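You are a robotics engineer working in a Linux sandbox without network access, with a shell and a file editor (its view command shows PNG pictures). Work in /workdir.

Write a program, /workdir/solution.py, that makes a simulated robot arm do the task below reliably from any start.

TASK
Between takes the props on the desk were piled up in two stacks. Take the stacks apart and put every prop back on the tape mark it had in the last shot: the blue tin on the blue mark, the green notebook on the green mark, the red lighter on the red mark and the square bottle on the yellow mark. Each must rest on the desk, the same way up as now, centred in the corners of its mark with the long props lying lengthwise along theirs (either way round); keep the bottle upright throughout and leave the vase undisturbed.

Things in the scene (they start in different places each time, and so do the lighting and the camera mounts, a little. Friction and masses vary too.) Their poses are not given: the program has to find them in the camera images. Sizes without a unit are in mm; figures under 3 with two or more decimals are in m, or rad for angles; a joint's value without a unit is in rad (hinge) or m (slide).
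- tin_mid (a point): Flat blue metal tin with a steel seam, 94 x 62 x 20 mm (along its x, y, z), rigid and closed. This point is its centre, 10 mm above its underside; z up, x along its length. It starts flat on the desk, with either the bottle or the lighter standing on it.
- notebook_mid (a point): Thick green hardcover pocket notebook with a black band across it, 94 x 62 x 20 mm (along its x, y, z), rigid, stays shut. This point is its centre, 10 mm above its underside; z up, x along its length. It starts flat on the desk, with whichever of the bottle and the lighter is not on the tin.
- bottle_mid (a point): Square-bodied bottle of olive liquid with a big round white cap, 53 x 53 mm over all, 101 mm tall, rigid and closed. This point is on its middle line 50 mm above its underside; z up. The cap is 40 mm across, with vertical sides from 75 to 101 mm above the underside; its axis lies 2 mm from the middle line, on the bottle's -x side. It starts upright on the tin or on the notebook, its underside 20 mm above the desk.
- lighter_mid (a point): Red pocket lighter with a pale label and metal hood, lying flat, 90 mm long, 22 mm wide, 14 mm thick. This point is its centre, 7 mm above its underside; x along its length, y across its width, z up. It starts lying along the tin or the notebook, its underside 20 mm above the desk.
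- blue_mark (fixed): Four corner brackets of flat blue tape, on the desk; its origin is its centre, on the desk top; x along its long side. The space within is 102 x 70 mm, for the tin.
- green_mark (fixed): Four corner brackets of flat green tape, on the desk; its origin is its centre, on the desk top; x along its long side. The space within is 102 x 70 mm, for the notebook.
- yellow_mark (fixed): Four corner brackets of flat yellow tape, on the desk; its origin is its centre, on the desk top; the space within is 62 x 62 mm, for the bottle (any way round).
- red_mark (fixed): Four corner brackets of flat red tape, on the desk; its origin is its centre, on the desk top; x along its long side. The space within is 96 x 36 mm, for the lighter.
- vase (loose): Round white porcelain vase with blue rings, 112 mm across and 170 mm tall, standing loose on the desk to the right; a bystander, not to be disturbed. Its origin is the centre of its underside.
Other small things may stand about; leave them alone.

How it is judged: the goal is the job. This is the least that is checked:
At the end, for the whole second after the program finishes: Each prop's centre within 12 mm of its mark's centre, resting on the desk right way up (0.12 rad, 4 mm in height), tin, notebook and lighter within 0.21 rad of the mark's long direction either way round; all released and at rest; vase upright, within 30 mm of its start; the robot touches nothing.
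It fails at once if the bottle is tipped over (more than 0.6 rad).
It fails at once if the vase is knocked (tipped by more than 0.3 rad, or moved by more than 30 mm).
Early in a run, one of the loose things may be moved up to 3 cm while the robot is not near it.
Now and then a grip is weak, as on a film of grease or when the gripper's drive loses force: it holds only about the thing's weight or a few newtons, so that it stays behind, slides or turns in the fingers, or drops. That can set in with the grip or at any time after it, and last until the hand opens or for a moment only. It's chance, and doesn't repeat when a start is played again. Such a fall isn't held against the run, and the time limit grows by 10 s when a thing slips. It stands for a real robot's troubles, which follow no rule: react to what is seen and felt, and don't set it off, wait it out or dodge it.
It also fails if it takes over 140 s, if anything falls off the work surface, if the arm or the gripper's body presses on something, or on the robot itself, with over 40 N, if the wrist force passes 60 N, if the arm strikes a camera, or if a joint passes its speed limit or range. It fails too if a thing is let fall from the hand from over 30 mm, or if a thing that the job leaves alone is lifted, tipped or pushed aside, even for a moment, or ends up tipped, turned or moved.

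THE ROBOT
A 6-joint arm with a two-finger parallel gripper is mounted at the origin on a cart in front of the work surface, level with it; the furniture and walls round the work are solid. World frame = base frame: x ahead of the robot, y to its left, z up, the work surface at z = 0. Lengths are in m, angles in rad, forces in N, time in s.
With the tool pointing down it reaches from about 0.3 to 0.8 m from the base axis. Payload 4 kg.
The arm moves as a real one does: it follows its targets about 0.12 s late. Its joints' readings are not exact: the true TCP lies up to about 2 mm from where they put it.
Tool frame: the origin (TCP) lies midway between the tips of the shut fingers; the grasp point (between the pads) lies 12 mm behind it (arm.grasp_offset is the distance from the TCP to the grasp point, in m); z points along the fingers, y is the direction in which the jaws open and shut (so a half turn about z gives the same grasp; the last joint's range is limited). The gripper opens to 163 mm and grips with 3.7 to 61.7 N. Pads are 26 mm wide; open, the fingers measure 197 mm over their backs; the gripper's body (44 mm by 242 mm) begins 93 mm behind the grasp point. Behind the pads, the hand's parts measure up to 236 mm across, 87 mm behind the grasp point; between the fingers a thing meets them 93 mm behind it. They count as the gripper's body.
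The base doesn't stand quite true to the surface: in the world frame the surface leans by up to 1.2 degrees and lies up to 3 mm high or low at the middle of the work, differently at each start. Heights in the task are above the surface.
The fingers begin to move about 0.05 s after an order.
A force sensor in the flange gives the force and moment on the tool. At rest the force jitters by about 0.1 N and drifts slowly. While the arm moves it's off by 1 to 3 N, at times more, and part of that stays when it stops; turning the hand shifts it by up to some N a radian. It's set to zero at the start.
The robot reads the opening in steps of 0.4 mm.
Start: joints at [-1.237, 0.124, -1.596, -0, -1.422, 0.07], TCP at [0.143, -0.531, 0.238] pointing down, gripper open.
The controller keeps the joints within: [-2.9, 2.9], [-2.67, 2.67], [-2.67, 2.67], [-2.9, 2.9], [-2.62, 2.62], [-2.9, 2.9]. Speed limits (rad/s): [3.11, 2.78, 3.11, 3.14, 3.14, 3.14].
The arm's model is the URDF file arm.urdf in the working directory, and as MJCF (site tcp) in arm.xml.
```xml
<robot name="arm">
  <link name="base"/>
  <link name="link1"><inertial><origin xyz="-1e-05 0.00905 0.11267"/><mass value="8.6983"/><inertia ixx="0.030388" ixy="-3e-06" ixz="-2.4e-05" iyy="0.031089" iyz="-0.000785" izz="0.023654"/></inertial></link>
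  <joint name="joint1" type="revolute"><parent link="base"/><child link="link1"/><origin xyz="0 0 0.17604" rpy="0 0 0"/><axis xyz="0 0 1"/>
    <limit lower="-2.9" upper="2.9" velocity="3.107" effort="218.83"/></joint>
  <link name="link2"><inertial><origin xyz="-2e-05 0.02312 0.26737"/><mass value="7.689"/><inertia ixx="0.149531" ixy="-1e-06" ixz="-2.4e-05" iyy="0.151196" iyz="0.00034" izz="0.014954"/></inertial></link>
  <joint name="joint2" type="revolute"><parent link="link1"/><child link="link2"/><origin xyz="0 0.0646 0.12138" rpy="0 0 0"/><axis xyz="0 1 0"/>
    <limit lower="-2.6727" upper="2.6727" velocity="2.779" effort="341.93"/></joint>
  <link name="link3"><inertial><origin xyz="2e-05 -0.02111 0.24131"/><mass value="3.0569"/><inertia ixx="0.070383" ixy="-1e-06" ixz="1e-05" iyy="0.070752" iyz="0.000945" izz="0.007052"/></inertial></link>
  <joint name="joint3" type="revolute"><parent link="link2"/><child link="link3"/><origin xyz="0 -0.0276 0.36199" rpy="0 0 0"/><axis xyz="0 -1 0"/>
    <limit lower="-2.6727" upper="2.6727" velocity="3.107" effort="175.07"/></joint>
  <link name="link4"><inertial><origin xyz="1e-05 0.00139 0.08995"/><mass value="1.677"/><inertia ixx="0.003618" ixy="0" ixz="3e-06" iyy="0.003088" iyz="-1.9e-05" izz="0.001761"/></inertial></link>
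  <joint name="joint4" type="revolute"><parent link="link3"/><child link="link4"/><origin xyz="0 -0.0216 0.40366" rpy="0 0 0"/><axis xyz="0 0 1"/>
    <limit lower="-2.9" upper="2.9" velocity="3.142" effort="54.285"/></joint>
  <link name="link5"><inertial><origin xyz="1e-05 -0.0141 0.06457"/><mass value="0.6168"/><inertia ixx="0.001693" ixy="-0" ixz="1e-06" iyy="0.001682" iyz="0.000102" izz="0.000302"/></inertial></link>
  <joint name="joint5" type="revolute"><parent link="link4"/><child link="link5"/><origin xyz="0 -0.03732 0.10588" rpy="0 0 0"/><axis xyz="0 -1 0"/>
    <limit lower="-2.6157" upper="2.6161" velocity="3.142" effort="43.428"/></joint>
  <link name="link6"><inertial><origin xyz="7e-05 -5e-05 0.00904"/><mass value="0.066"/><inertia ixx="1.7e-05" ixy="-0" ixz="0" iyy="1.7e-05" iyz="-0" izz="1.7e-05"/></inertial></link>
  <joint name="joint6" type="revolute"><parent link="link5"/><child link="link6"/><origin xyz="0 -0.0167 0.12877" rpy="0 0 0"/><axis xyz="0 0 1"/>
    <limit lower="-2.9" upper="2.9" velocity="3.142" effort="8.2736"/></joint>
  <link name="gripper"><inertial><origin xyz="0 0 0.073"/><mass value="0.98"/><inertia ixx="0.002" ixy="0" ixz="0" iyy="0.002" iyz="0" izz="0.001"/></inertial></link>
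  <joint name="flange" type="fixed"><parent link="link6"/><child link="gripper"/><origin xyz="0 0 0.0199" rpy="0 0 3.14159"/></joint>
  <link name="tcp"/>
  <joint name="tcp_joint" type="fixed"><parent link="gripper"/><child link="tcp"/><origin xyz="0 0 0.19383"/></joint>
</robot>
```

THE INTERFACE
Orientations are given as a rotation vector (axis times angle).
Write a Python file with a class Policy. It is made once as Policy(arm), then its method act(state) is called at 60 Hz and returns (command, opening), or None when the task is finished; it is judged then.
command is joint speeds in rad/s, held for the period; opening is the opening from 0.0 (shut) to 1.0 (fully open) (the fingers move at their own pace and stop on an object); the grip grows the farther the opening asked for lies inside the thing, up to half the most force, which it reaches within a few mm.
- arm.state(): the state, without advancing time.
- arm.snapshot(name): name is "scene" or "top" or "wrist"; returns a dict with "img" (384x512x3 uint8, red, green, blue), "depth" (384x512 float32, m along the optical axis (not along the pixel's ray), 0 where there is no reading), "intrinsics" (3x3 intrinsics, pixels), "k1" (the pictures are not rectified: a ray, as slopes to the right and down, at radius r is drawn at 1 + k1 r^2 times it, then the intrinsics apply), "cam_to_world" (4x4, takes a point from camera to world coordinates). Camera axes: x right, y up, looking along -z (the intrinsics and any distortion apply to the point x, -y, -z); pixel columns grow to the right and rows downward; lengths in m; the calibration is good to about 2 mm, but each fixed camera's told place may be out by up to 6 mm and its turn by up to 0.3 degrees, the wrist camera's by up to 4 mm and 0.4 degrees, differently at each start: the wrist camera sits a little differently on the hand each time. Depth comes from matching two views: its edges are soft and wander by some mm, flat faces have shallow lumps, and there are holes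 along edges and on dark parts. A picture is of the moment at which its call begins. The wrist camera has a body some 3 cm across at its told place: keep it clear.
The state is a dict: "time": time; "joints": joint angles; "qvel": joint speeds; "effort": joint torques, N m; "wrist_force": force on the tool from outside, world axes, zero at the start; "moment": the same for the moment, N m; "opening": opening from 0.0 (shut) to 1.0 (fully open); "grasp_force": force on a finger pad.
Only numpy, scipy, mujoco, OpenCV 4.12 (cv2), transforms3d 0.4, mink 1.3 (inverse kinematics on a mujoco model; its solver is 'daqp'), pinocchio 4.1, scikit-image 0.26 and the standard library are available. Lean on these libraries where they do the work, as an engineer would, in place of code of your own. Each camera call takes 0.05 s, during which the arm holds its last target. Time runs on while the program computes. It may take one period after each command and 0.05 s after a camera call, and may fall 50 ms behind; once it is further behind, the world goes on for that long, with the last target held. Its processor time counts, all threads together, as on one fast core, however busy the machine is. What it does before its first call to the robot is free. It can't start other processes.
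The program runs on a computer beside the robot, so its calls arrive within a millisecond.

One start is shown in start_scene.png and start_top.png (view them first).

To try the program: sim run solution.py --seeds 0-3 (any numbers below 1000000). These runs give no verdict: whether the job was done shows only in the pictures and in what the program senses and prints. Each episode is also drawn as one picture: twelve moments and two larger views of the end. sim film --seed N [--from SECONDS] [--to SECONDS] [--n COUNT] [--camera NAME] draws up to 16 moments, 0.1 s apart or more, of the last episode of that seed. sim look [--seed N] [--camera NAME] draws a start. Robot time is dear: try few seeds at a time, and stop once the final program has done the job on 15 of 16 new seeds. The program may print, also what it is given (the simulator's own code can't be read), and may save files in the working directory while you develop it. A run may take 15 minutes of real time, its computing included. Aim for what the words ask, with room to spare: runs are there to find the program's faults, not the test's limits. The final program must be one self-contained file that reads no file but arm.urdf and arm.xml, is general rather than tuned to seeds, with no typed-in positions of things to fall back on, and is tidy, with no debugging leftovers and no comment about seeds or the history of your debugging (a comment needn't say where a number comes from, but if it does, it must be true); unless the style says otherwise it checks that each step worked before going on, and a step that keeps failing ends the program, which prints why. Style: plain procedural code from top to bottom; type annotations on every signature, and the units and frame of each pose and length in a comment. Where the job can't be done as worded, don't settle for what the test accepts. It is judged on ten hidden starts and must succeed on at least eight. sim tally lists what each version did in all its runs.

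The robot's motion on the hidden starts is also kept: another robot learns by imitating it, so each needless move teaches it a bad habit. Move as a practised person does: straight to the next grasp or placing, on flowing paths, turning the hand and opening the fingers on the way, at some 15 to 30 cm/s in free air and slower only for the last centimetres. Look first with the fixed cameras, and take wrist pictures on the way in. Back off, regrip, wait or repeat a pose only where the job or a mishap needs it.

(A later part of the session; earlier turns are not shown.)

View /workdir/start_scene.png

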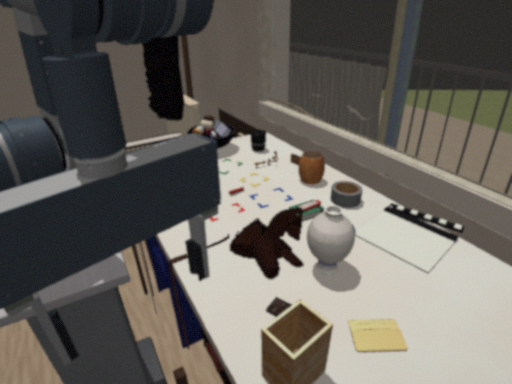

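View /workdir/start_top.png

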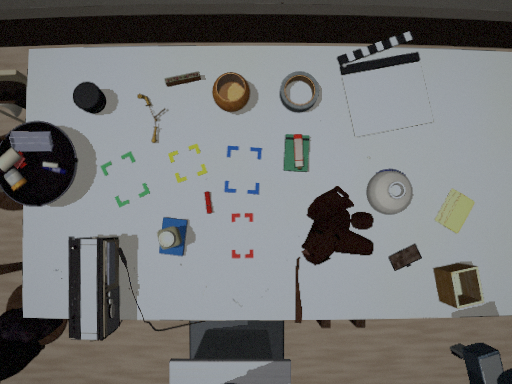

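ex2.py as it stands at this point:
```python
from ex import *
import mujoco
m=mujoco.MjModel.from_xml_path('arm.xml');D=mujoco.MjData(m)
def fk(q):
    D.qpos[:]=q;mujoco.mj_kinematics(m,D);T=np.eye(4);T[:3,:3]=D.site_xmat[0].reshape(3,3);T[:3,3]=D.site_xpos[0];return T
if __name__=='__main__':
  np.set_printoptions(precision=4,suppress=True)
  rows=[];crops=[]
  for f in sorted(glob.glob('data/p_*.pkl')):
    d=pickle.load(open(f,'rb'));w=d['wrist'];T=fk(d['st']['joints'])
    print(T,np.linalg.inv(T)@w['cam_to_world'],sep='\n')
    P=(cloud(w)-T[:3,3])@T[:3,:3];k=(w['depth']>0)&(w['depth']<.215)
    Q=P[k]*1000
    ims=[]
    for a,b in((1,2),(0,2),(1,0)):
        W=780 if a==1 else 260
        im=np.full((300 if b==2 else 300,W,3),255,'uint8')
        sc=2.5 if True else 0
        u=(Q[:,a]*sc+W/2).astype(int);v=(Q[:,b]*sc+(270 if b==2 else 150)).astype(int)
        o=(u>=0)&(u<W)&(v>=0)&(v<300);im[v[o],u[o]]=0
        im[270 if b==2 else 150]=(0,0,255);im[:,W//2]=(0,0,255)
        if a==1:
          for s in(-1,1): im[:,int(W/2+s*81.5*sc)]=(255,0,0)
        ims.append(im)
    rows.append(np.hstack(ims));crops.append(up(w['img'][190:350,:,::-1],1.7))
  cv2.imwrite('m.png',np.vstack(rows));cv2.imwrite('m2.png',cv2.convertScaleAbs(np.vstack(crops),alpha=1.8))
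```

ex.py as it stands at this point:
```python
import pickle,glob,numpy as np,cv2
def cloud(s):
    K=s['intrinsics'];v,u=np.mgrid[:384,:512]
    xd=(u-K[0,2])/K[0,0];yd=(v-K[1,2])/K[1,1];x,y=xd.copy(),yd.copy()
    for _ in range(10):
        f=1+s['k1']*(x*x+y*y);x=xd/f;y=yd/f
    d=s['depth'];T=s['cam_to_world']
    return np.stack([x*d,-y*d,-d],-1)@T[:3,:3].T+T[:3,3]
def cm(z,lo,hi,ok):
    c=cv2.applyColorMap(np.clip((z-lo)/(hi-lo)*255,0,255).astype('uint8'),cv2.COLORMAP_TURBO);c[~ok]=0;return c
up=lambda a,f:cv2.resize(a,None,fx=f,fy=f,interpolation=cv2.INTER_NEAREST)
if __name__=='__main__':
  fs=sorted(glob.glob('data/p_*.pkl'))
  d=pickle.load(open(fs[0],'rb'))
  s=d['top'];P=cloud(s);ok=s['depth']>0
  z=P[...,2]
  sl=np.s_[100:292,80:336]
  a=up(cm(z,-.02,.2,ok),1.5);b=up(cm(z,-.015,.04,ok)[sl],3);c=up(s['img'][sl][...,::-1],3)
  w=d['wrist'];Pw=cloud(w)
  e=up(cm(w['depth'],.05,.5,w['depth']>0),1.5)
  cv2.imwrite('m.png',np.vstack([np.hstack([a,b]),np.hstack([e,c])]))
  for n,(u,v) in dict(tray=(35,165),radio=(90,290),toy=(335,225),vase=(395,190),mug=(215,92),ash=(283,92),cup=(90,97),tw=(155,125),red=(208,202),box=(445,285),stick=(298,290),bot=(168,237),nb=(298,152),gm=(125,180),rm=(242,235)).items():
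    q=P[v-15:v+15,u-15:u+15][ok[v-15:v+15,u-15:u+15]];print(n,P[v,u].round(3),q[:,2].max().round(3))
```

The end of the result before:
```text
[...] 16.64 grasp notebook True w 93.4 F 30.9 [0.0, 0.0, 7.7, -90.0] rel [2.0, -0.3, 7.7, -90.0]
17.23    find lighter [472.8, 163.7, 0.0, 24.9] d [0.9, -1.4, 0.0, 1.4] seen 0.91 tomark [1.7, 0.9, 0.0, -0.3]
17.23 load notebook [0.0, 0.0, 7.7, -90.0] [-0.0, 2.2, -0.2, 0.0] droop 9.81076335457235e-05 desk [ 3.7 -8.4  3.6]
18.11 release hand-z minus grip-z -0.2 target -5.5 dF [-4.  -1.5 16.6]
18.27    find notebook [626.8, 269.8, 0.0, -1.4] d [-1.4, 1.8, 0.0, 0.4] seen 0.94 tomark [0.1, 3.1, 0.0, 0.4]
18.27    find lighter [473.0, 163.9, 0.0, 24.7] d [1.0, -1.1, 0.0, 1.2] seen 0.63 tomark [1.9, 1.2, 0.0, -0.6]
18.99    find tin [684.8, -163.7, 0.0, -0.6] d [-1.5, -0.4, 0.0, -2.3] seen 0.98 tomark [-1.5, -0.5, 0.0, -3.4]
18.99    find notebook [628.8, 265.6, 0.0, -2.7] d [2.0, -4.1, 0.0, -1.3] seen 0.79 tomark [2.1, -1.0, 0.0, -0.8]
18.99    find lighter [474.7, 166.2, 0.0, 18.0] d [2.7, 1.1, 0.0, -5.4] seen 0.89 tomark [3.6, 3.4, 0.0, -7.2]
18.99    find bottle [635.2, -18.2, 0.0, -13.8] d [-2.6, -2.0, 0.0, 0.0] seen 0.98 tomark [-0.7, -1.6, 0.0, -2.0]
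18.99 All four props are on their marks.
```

View /workdir/pics/film_8_1.png

```bash
cd /workdir; cat > tr.py <<'E'
from ex2 import *
import sys,solution as S
np.set_printoptions(precision=1,suppress=True,linewidth=170)
pics,log,ev,H=pickle.load(open(sys.argv[1],'rb'));t0,t1=float(sys.argv[2]),float(sys.argv[3]);k=int(sys.argv[4]) if len(sys.argv)>4 else 1
for st,pose,op,dt in [l for l in log if t0<=l[0]['time']<=t1][::k]:
    desk=[p[3] for p in pics if p[2]['time']<=st['time']][-1]
    x=(np.linalg.inv(S.matrix(desk))@fk(st['joints']))[:3,3]
    print('%.2f'%st['time'],pose*[1000,1000,1000,57.3],x*1000,st['wrist_force'],st['moment']*100,'w %.1f/%.1f F %.1f'%(st['opening']*163,op*1000,st['grasp_force']),'%.0fms'%(dt*1000))
E
cat > sheet.py <<'E'
from ex import *
import sys
pics,log,ev,H=pickle.load(open(sys.argv[1],'rb'));ims=[]
t0,t1=(float(sys.argv[2]),float(sys.argv[3])) if len(sys.argv)>2 else (0.1,999)
for p in pics:
    if t0<=p[2]['time']<=t1:
        im=cv2.convertScaleAbs(p[1]['img'][...,::-1],alpha=1.3);cv2.putText(im,'%.2f'%p[2]['time'],(5,375),0,.8,(0,255,255),2);ims.append(im)
ims.append(cv2.resize(cm(H,0,.05,H>.005)[::-1,::-1],(512,384),interpolation=cv2.INTER_NEAREST))
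while len(ims)%4: ims.append(ims[0]*0)
cv2.imwrite('m.png',np.vstack([np.hstack(ims[i:i+4]) for i in range(0,len(ims),4)]))
E
f=$(ls data/r_*|tail -1); python tr.py $f 8.7 9.7; python tr.py $f 6.6 7.6 2;python sheet.py $f
```

View /workdir/m.png

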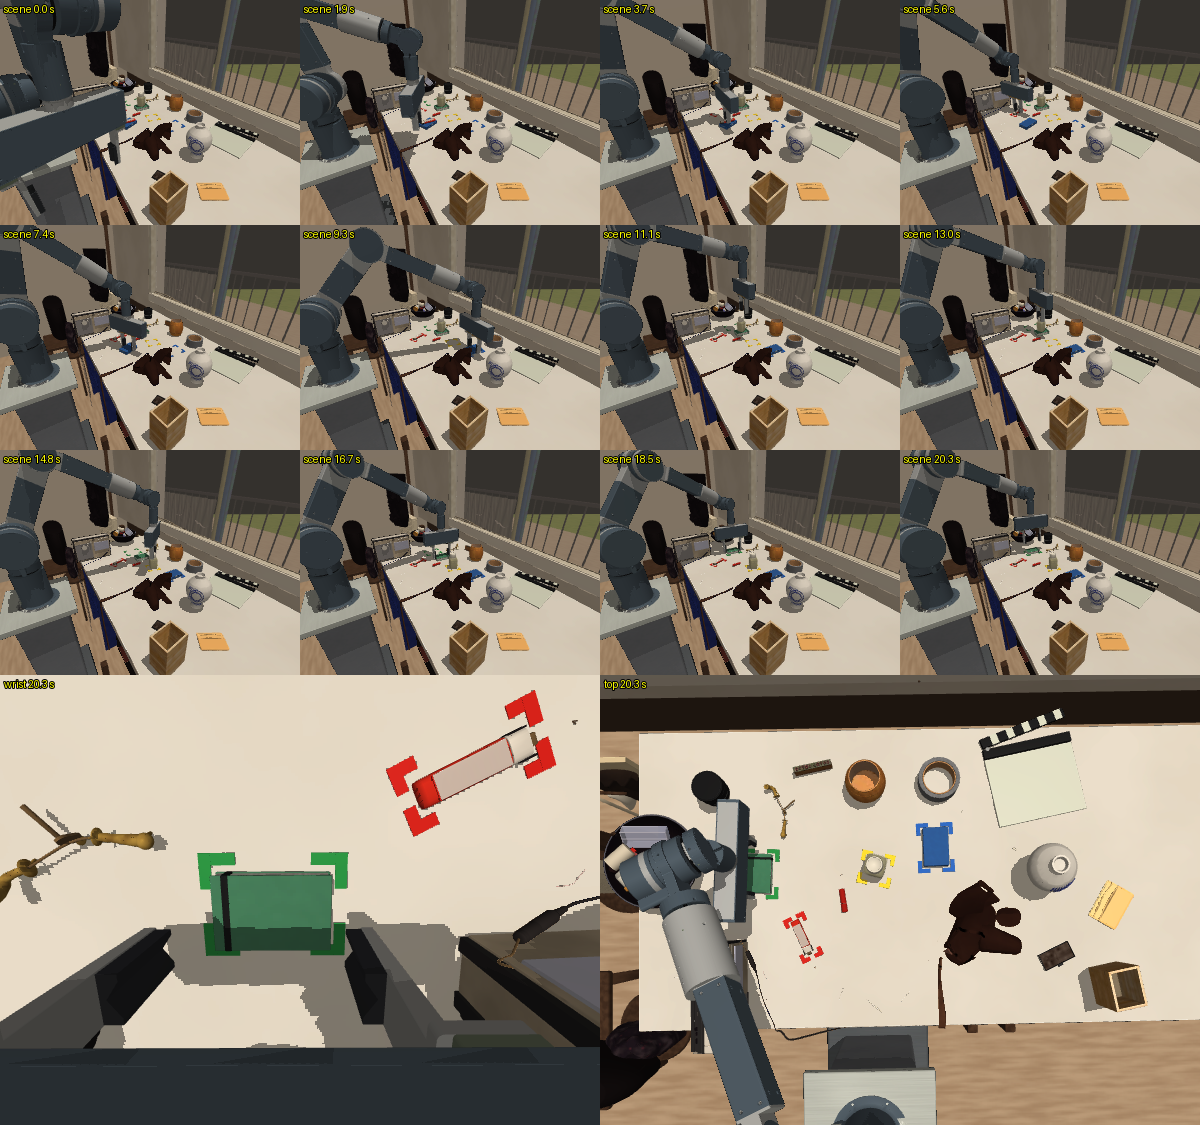

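```text
8.71 [ 688.  -163.2   13.9    1.7] [ 687.8 -162.3   36.1] [ 3.4  6.  -0.5] [ -3.8 -16.5  12.3] w 61.8/46.0 F 30.8 0ms
8.72 [ 688.  -163.2   12.6    1.7] [ 688.5 -162.9   33.1] [ 3.3  6.4 -1.4] [ -2.5 -13.1  12. ] w 61.8/46.0 F 30.8 0ms
8.74 [ 688.  -163.2   11.5    1.7] [ 688.8 -163.4   30.1] [ 3.5  5.8 -1.5] [ -2.7 -13.9  12.6] w 61.8/46.0 F 30.8 0ms
8.76 [ 688.  -163.2   10.7    1.7] [ 688.9 -163.7   27.2] [ 3.7  6.4 -1.5] [ -1.3 -11.9  12.7] w 61.8/46.0 F 30.8 0ms
8.78 [ 688.  -163.2   10.     1.7] [ 688.8 -163.9   24.3] [ 3.3  6.6 -1.6] [ -0.2 -11.9  12.6] w 61.8/46.0 F 30.8 0ms
8.79 [ 688.  -163.2    9.4    1.7] [ 688.5 -163.9   21.6] [ 2.2  6.9 -2.8] [ 1.6 -1.9 12.7] w 61.8/46.0 F 30.8 1ms
8.81 [ 688.  -163.2    8.9    1.7] [ 688.3 -163.9   19.4] [ 2.2  6.3 -2.4] [ 1.2 -1.4 11.6] w 61.8/46.0 F 30.8 0ms
8.82 [ 688.  -163.2    8.5    1.7] [ 688.2 -163.9   17.6] [ 1.9  5.5 -1.7] [ 2.6 -4.9 10.6] w 61.8/46.0 F 30.8 0ms
8.84 [ 688.  -163.2    8.2    1.7] [ 688.  -163.8   16. ] [ 2.3  6.  -1.2] [ 4.9 -4.7 11.6] w 61.8/46.0 F 30.8 0ms
8.86 [ 688.  -163.2    7.9    1.7] [ 687.9 -163.8   14.8] [ 1.5  6.2 -1.2] [ 1.9 -1.8 12.2] w 61.8/46.0 F 30.8 0ms
8.88 [ 688.  -163.2    7.5    1.7] [ 687.9 -163.8   14. ] [ 1.5  6.6 -1.2] [ 3.6 -2.7 11.6] w 61.8/46.0 F 30.8 0ms
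8.89 [ 688.  -163.2    7.2    1.7] [ 687.9 -163.8   13.3] [ 1.5  6.6 -1.5] [ 4.6 -3.4 12.1] w 61.8/46.0 F 30.8 0ms
8.91 [ 688.  -163.2    6.9    1.7] [ 688.  -163.8   12.9] [ 0.9  6.5 -1.8] [ 2.7 -1.7 10.9] w 61.8/46.0 F 30.8 0ms
8.93 [ 688.  -163.2    6.5    1.7] [ 688.2 -163.9   12.7] [ 1.   7.  -1.4] [ 3.8 -2.3 11.6] w 61.8/46.0 F 30.8 0ms
8.94 [ 688.  -163.2    6.2    1.7] [ 688.4 -163.9   12.6] [ 1.2  6.8 -1.3] [ 4.  -1.6 11.5] w 61.8/46.0 F 30.8 1ms
8.96 [ 688.  -163.2    5.9    1.7] [ 688.7 -164.    12.5] [ 1.1  7.1 -1.1] [ 2.9 -2.5 12.4] w 61.8/46.0 F 30.8 0ms
8.97 [ 688.  -163.2    5.5    1.7] [ 688.9 -164.    12.5] [ 1.   7.1 -1.4] [ 4. -2. 13.] w 61.8/46.0 F 30.8 0ms
8.99 [ 688.  -163.2    5.2    1.7] [ 689.2 -164.1   12.5] [ 1.6  7.2 -1.3] [ 4.  -2.7 12.2] w 61.8/46.0 F 30.8 0ms
9.01 [ 688.  -163.2    4.9    1.7] [ 689.5 -164.1   12.5] [ 1.7  6.9 -1.3] [ 3.4 -3.6 12.5] w 61.8/46.0 F 30.8 0ms
9.03 [ 688.  -163.2    4.5    1.7] [ 689.7 -164.2   12.5] [ 1.9  6.4 -1.1] [ 3.8 -3.4 11.3] w 61.8/46.0 F 30.8 0ms
9.04 [ 688.  -163.2    4.2    1.7] [ 689.9 -164.2   12.4] [ 1.9  6.7 -1.3] [ 3.9 -2.1 12. ] w 61.8/46.0 F 30.8 1ms
9.06 [ 688.  -163.2    3.9    1.7] [ 690.  -164.2   12.2] [ 2.2  6.8 -1. ] [ 3.2 -3.6 11.6] w 61.8/46.0 F 30.8 1ms
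9.07 [ 688.  -163.2    3.5    1.7] [ 690.2 -164.2   12. ] [ 1.9  6.4 -0.8] [ 3.4 -4.6 11.5] w 61.8/46.0 F 30.8 0ms
9.09 [ 688.  -163.2    3.2    1.7] [ 690.2 -164.3   11.7] [ 2.   6.5 -1. ] [ 3.  -3.6 11.5] w 61.8/46.0 F 30.8 0ms
9.11 [ 688.  -163.2    2.9    1.7] [ 690.3 -164.3   11.3] [ 1.7  6.  -0.6] [ 3.4 -3.5 11.3] w 61.8/46.0 F 30.8 1ms
9.12 [ 688.  -163.2    2.5    1.7] [ 690.3 -164.3   10.9] [ 1.4  6.6 -0.2] [ 3.3 -3.5 10.1] w 61.8/46.0 F 30.8 0ms
9.14 [ 688.  -163.2    2.2    1.7] [ 690.3 -164.3   10.5] [1.9 6.7 0. ] [ 2.7 -3.6 10.6] w 61.8/46.0 F 30.8 1ms
9.16 [ 688.  -163.2    1.9    1.7] [ 690.3 -164.3    9.9] [2.  6.3 0.1] [ 3.1 -3.8 10.5] w 61.8/46.0 F 30.8 0ms
9.18 [ 688.  -163.2    1.5    1.7] [ 690.3 -164.3    9.4] [ 2.4  6.5 -0.4] [ 2.8 -3.4 11.5] w 61.8/46.0 F 30.8 0ms
9.19 [ 688.  -163.2    1.2    1.7] [ 690.3 -164.3    8.8] [2.3 6.7 0.3] [ 3.8 -4.3 11.8] w 61.8/46.0 F 30.8 1ms
9.21 [ 688.6 -163.5    3.3    1.7] [ 690.4 -164.3    8.6] [-5.9  9.  24. ] [ 87.4 126.6  12.4] w 61.8/72.0 F 30.8 3ms
9.22 [ 689.2 -163.7    5.4    1.7] [ 690.5 -164.3    8.5] [-1.3 10.3 46.9] [140.1  90.   10.9] w 61.8/72.0 F 30.9 0ms
9.24 [ 689.8 -164.     7.5    1.7] [ 690.5 -164.4    8.4] [-3.7 11.6 47.3] [131.6 135.6   4.5] w 61.8/72.0 F 30.9 0ms
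9.26 [ 689.8 -164.     7.5    1.7] [ 690.6 -164.4    8.4] [-3.1 10.9 42. ] [120.6 122.8   9.9] w 61.8/72.0 F 30.9 0ms
9.28 [ 689.8 -164.     7.5    1.7] [ 690.5 -164.4    8.1] [2.3 7.8 1.8] [ 7.  -5.1 11.8] w 62.5/72.0 F 0.0 1ms
9.29 [ 689.8 -164.     7.5    1.7] [ 690.2 -164.3    7.6] [-0.6  8.6 -3. ] [ 6.6 18.  13.4] w 63.9/72.0 F 0.0 0ms
9.31 [ 689.8 -164.     7.5    1.7] [ 690.4 -164.4    7.8] [2.8 7.8 1.1] [ 4.2 -9.6 13.4] w 66.0/72.0 F 0.0 0ms
9.32 [ 689.8 -164.     7.5    1.7] [ 690.5 -164.4    7.7] [2.5 7.5 2.5] [  1.7 -11.   12.9] w 67.8/72.0 F 0.0 0ms
9.34 [ 689.8 -164.     7.5    1.7] [ 690.3 -164.4    7.4] [ 1.1  7.2 -0.9] [ 3.9  1.1 12.3] w 68.9/72.0 F 0.0 0ms
9.36 [ 689.8 -164.     7.5    1.7] [ 690.2 -164.3    7.5] [ 1.6  7.1 -0. ] [ 3.7 -2.2 12.8] w 69.9/72.0 F 0.0 1ms
9.38 [ 689.8 -164.     7.5    1.7] [ 689.6 -164.     6.5] [2.1 6.5 1.4] [ 3.2 -7.4 12.4] w 70.6/72.0 F 0.0 75ms
9.44 [ 689.8 -164.     7.6    1.7] [ 689.3 -164.     6.9] [1.7 7.  0.4] [ 4.  -2.4 12.4] w 71.7/72.0 F 0.0 1ms
9.46 [ 689.8 -164.     7.8    1.7] [ 689.4 -164.     7. ] [ 1.8  7.1 -0.6] [ 4.6 -0.7 11.9] w 71.7/72.0 F 0.0 0ms
9.47 [ 689.8 -164.     8.2    1.7] [ 689.5 -164.     7.2] [2.  6.8 0.1] [ 4.3 -2.6 11.8] w 71.7/72.0 F 0.0 0ms
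9.49 [ 689.8 -164.     8.8    1.7] [ 689.7 -164.     7.4] [ 2.2  7.1 -0.2] [ 3.9 -3.4 12.1] w 72.0/72.0 F 0.0 0ms
9.51 [ 689.8 -164.     9.6    1.7] [ 689.8 -164.     7.5] [ 2.   6.8 -0. ] [ 3.5 -3.3 12. ] w 72.0/72.0 F 0.0 0ms
9.53 [ 689.8 -164.    10.6    1.7] [ 689.9 -164.1    7.7] [ 1.9  6.9 -0. ] [ 3.8 -2.7 12.8] w 72.0/72.0 F 0.0 0ms
9.54 [ 689.8 -164.    11.8    1.7] [ 689.9 -164.1    7.8] [2.3 7.3 0.3] [ 2.6 -5.1 13.1] w 72.0/72.0 F 0.0 1ms
9.56 [ 689.8 -164.    13.2    1.7] [ 689.9 -164.1    7.9] [2.5 7.2 0.5] [ 3.1 -4.7 11.8] w 72.0/72.0 F 0.0 0ms
9.57 [ 689.8 -164.    14.8    1.7] [ 689.7 -164.     8. ] [2.3 7.5 0.5] [ 3.4 -4.4 12.4] w 72.0/72.0 F 0.0 0ms
9.59 [ 689.8 -164.    16.6    1.7] [ 689.5 -164.     8.1] [2.3 7.4 0.4] [ 2.7 -4.8 13.1] w 72.0/72.0 F 0.0 0ms
9.61 [ 689.8 -164.    18.6    1.7] [ 689.3 -164.     8.2] [2.  7.4 0.1] [ 3.2 -4.6 12.5] w 72.0/72.0 F 0.0 0ms
9.62 [ 689.8 -163.9   20.7    1.7] [ 688.9 -163.9    8.4] [2.2 6.8 0.1] [ 3.4 -3.4 12.1] w 72.0/72.0 F 0.0 0ms
9.64 [ 689.8 -163.9   23.1    1.7] [ 688.6 -163.8    8.8] [ 2.1  6.7 -0.8] [ 3.9 -3.1 11.7] w 72.0/72.0 F 0.0 0ms
9.66 [ 689.8 -163.8   25.7    1.7] [ 688.2 -163.8    9.4] [ 2.3  6.5 -0.6] [ 4.2 -3.5 12.2] w 72.0/72.0 F 0.0 0ms
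9.68 [ 689.7 -163.6   28.4    1.7] [ 687.9 -163.7   10.2] [ 2.9  7.1 -1.6] [ 4.9 -2.2 13.1] w 72.0/72.0 F 0.0 0ms
9.69 [ 689.7 -163.3   31.4    1.7] [ 687.6 -163.7   11.3] [ 3.2  7.4 -0.8] [ 4.4 -1.9 13. ] w 72.0/72.0 F 0.0 0ms
6.61 [465.9 -15.3  44.7  23.8] [469.3   8.4  74.8] [-0.   8.7  0.3] [ 0.9  1.6 14.2] w 80.1/80.0 F 0.0 0ms
6.64 [466.2 -15.9  37.3  23.9] [470.5   1.9  71.5] [0.7 7.8 2.1] [-3.8 -2.7 15.6] w 80.1/80.0 F 0.0 0ms
6.67 [466.2 -16.1  30.6  23.9] [471.5  -3.4  66.5] [0.1 6.6 1.9] [-6.2 -4.1 15. ] w 80.1/80.0 F 0.0 1ms
6.71 [466.2 -16.1  24.7  23.9] [472.   -7.4  60. ] [-0.9  5.5  3.1] [-6.2 -4.3 14.8] w 80.1/80.0 F 0.0 1ms
6.74 [466.2 -16.1  19.5  23.9] [471.8  -9.9  52.6] [1.1 6.1 2. ] [-4.  -4.7 13.2] w 80.1/80.0 F 0.0 1ms
6.78 [466.2 -16.1  15.2  23.9] [471.2 -11.4  44.8] [ 0.2  8.8 -0.4] [-1.2 -3.1 14.8] w 80.1/80.0 F 0.0 1ms
6.81 [466.2 -16.1  11.6  23.9] [470.3 -12.1  37.3] [ 1.   9.3 -1.5] [ 1.3 -3.7 15.4] w 80.1/80.0 F 0.0 0ms
6.84 [466.2 -16.1   8.8  23.9] [469.4 -12.4  30.4] [ 0.7  9.6 -2.7] [ 3.   0.1 14. ] w 80.1/80.0 F 0.0 1ms
6.88 [466.2 -16.1   6.8  23.9] [468.6 -12.5  24.4] [ 1.6  8.5 -0.4] [ 5.3 -1.1 13.6] w 80.1/80.0 F 0.0 0ms
6.91 [466.2 -16.1   5.6  23.9] [468.  -12.5  19.4] [-0.1  8.4 -1.3] [ 4.7 -1.  13.8] w 80.1/80.0 F 0.0 1ms
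6.94 [466.2 -16.1   5.1  23.9] [467.7 -12.6  15.3] [0.9 9.6 0.2] [ 5.6 -2.6 13.7] w 80.1/80.0 F 0.0 0ms
6.97 [466.2 -16.1   5.1  23.9] [467.5 -12.8  12.2] [0.7 9.3 0.1] [ 4.5 -3.2 14.3] w 80.1/46.0 F 0.0 0ms
7.01 [466.2 -16.1   5.1  23.9] [467.3 -13.    9.9] [ 0.9  8.2 -0.2] [ 3.7 -3.2 13.5] w 80.1/46.0 F 0.0 0ms
7.04 [466.2 -16.1   5.1  23.9] [467.2 -13.1   8.5] [ 1.4  8.6 -0.7] [ 4.3 -1.5 13.8] w 79.4/46.0 F 0.0 1ms
7.08 [466.2 -16.1   5.1  23.9] [467.2 -13.2   7.8] [0.9 8.1 0.1] [ 3.9 -0.8 12.9] w 75.9/46.0 F 0.0 0ms
7.11 [466.2 -16.1   5.1  23.9] [467.4 -13.3   7.6] [0.6 8.6 0.3] [ 3.5 -0.8 13.3] w 70.6/46.0 F 0.0 0ms
7.14 [466.2 -16.1   5.1  23.9] [467.5 -13.4   7.5] [0.6 8.2 0.3] [ 4.2 -1.9 13. ] w 65.0/46.0 F 0.0 0ms
7.17 [466.2 -16.1   5.1  23.9] [467.7 -13.5   7.5] [-0.1  9.2  1.8] [17.8  8.9 13.1] w 61.8/46.0 F 30.8 0ms
7.21 [466.2 -16.1   5.1  23.9] [467.8 -13.6   7.5] [-0.   8.8  4.1] [29.3 11.6 13. ] w 61.8/46.0 F 30.8 9ms
7.24 [466.2 -16.1   5.4  23.9] [467.8 -13.7   7.5] [0.1 9.1 4.5] [35.5 14.1 13.2] w 61.8/46.0 F 30.8 0ms
7.28 [466.2 -16.1   6.4  23.9] [467.9 -13.8   7.5] [0.3 9.1 5.7] [43.4 16.1 12.1] w 61.8/46.0 F 30.8 0ms
7.31 [466.2 -16.1   8.2  23.9] [467.9 -14.    7.5] [0.4 9.7 7. ] [49.3  7.7 11.1] w 61.8/46.0 F 30.8 0ms
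7.34 [466.2 -16.1  10.8  23.9] [467.9 -14.    7.5] [0.5 9.8 6.1] [46.3  5.4 11.7] w 61.8/46.0 F 30.8 0ms
7.38 [466.3 -16.1  14.2  23.9] [467.8 -14.1   7.6] [-0.   8.3 -0.9] [ 5.4  1.1 12.8] w 61.8/46.0 F 30.8 0ms
7.41 [466.6 -16.3  18.3  23.9] [467.7 -14.2   8.1] [ 0.9  8.  -0.9] [ 4.8 -9.6 14.3] w 61.8/46.0 F 30.8 0ms
7.44 [467.3 -16.8  23.1  23.8] [466.8 -14.4   9.1] [ 0.1  9.  -1.8] [ 5.4 -3.4 15. ] w 61.8/46.0 F 30.8 1ms
7.47 [468.9 -17.8  28.5  23.7] [465.5 -14.6  10.9] [ 0.8  8.7 -1.3] [ 5.8 -2.8 14. ] w 61.8/46.0 F 30.8 0ms
7.51 [471.7 -19.7  33.8  23.4] [464.1 -14.8  13.3] [ 0.1  8.1 -1.7] [ 7.3  3.4 14.3] w 61.8/46.0 F 30.8 1ms
7.54 [476.  -22.6  38.4  22.9] [463.3 -15.2  16.8] [-1.1  9.1 -2.7] [ 7.3  9.2 15.1] w 61.8/46.0 F 30.8 0ms
7.58 [481.8 -26.5  41.5  22.3] [463.8 -16.   21.4] [-1.2  9.  -2.2] [10.  11.7 14. ] w 61.8/46.0 F 30.8 0ms
```

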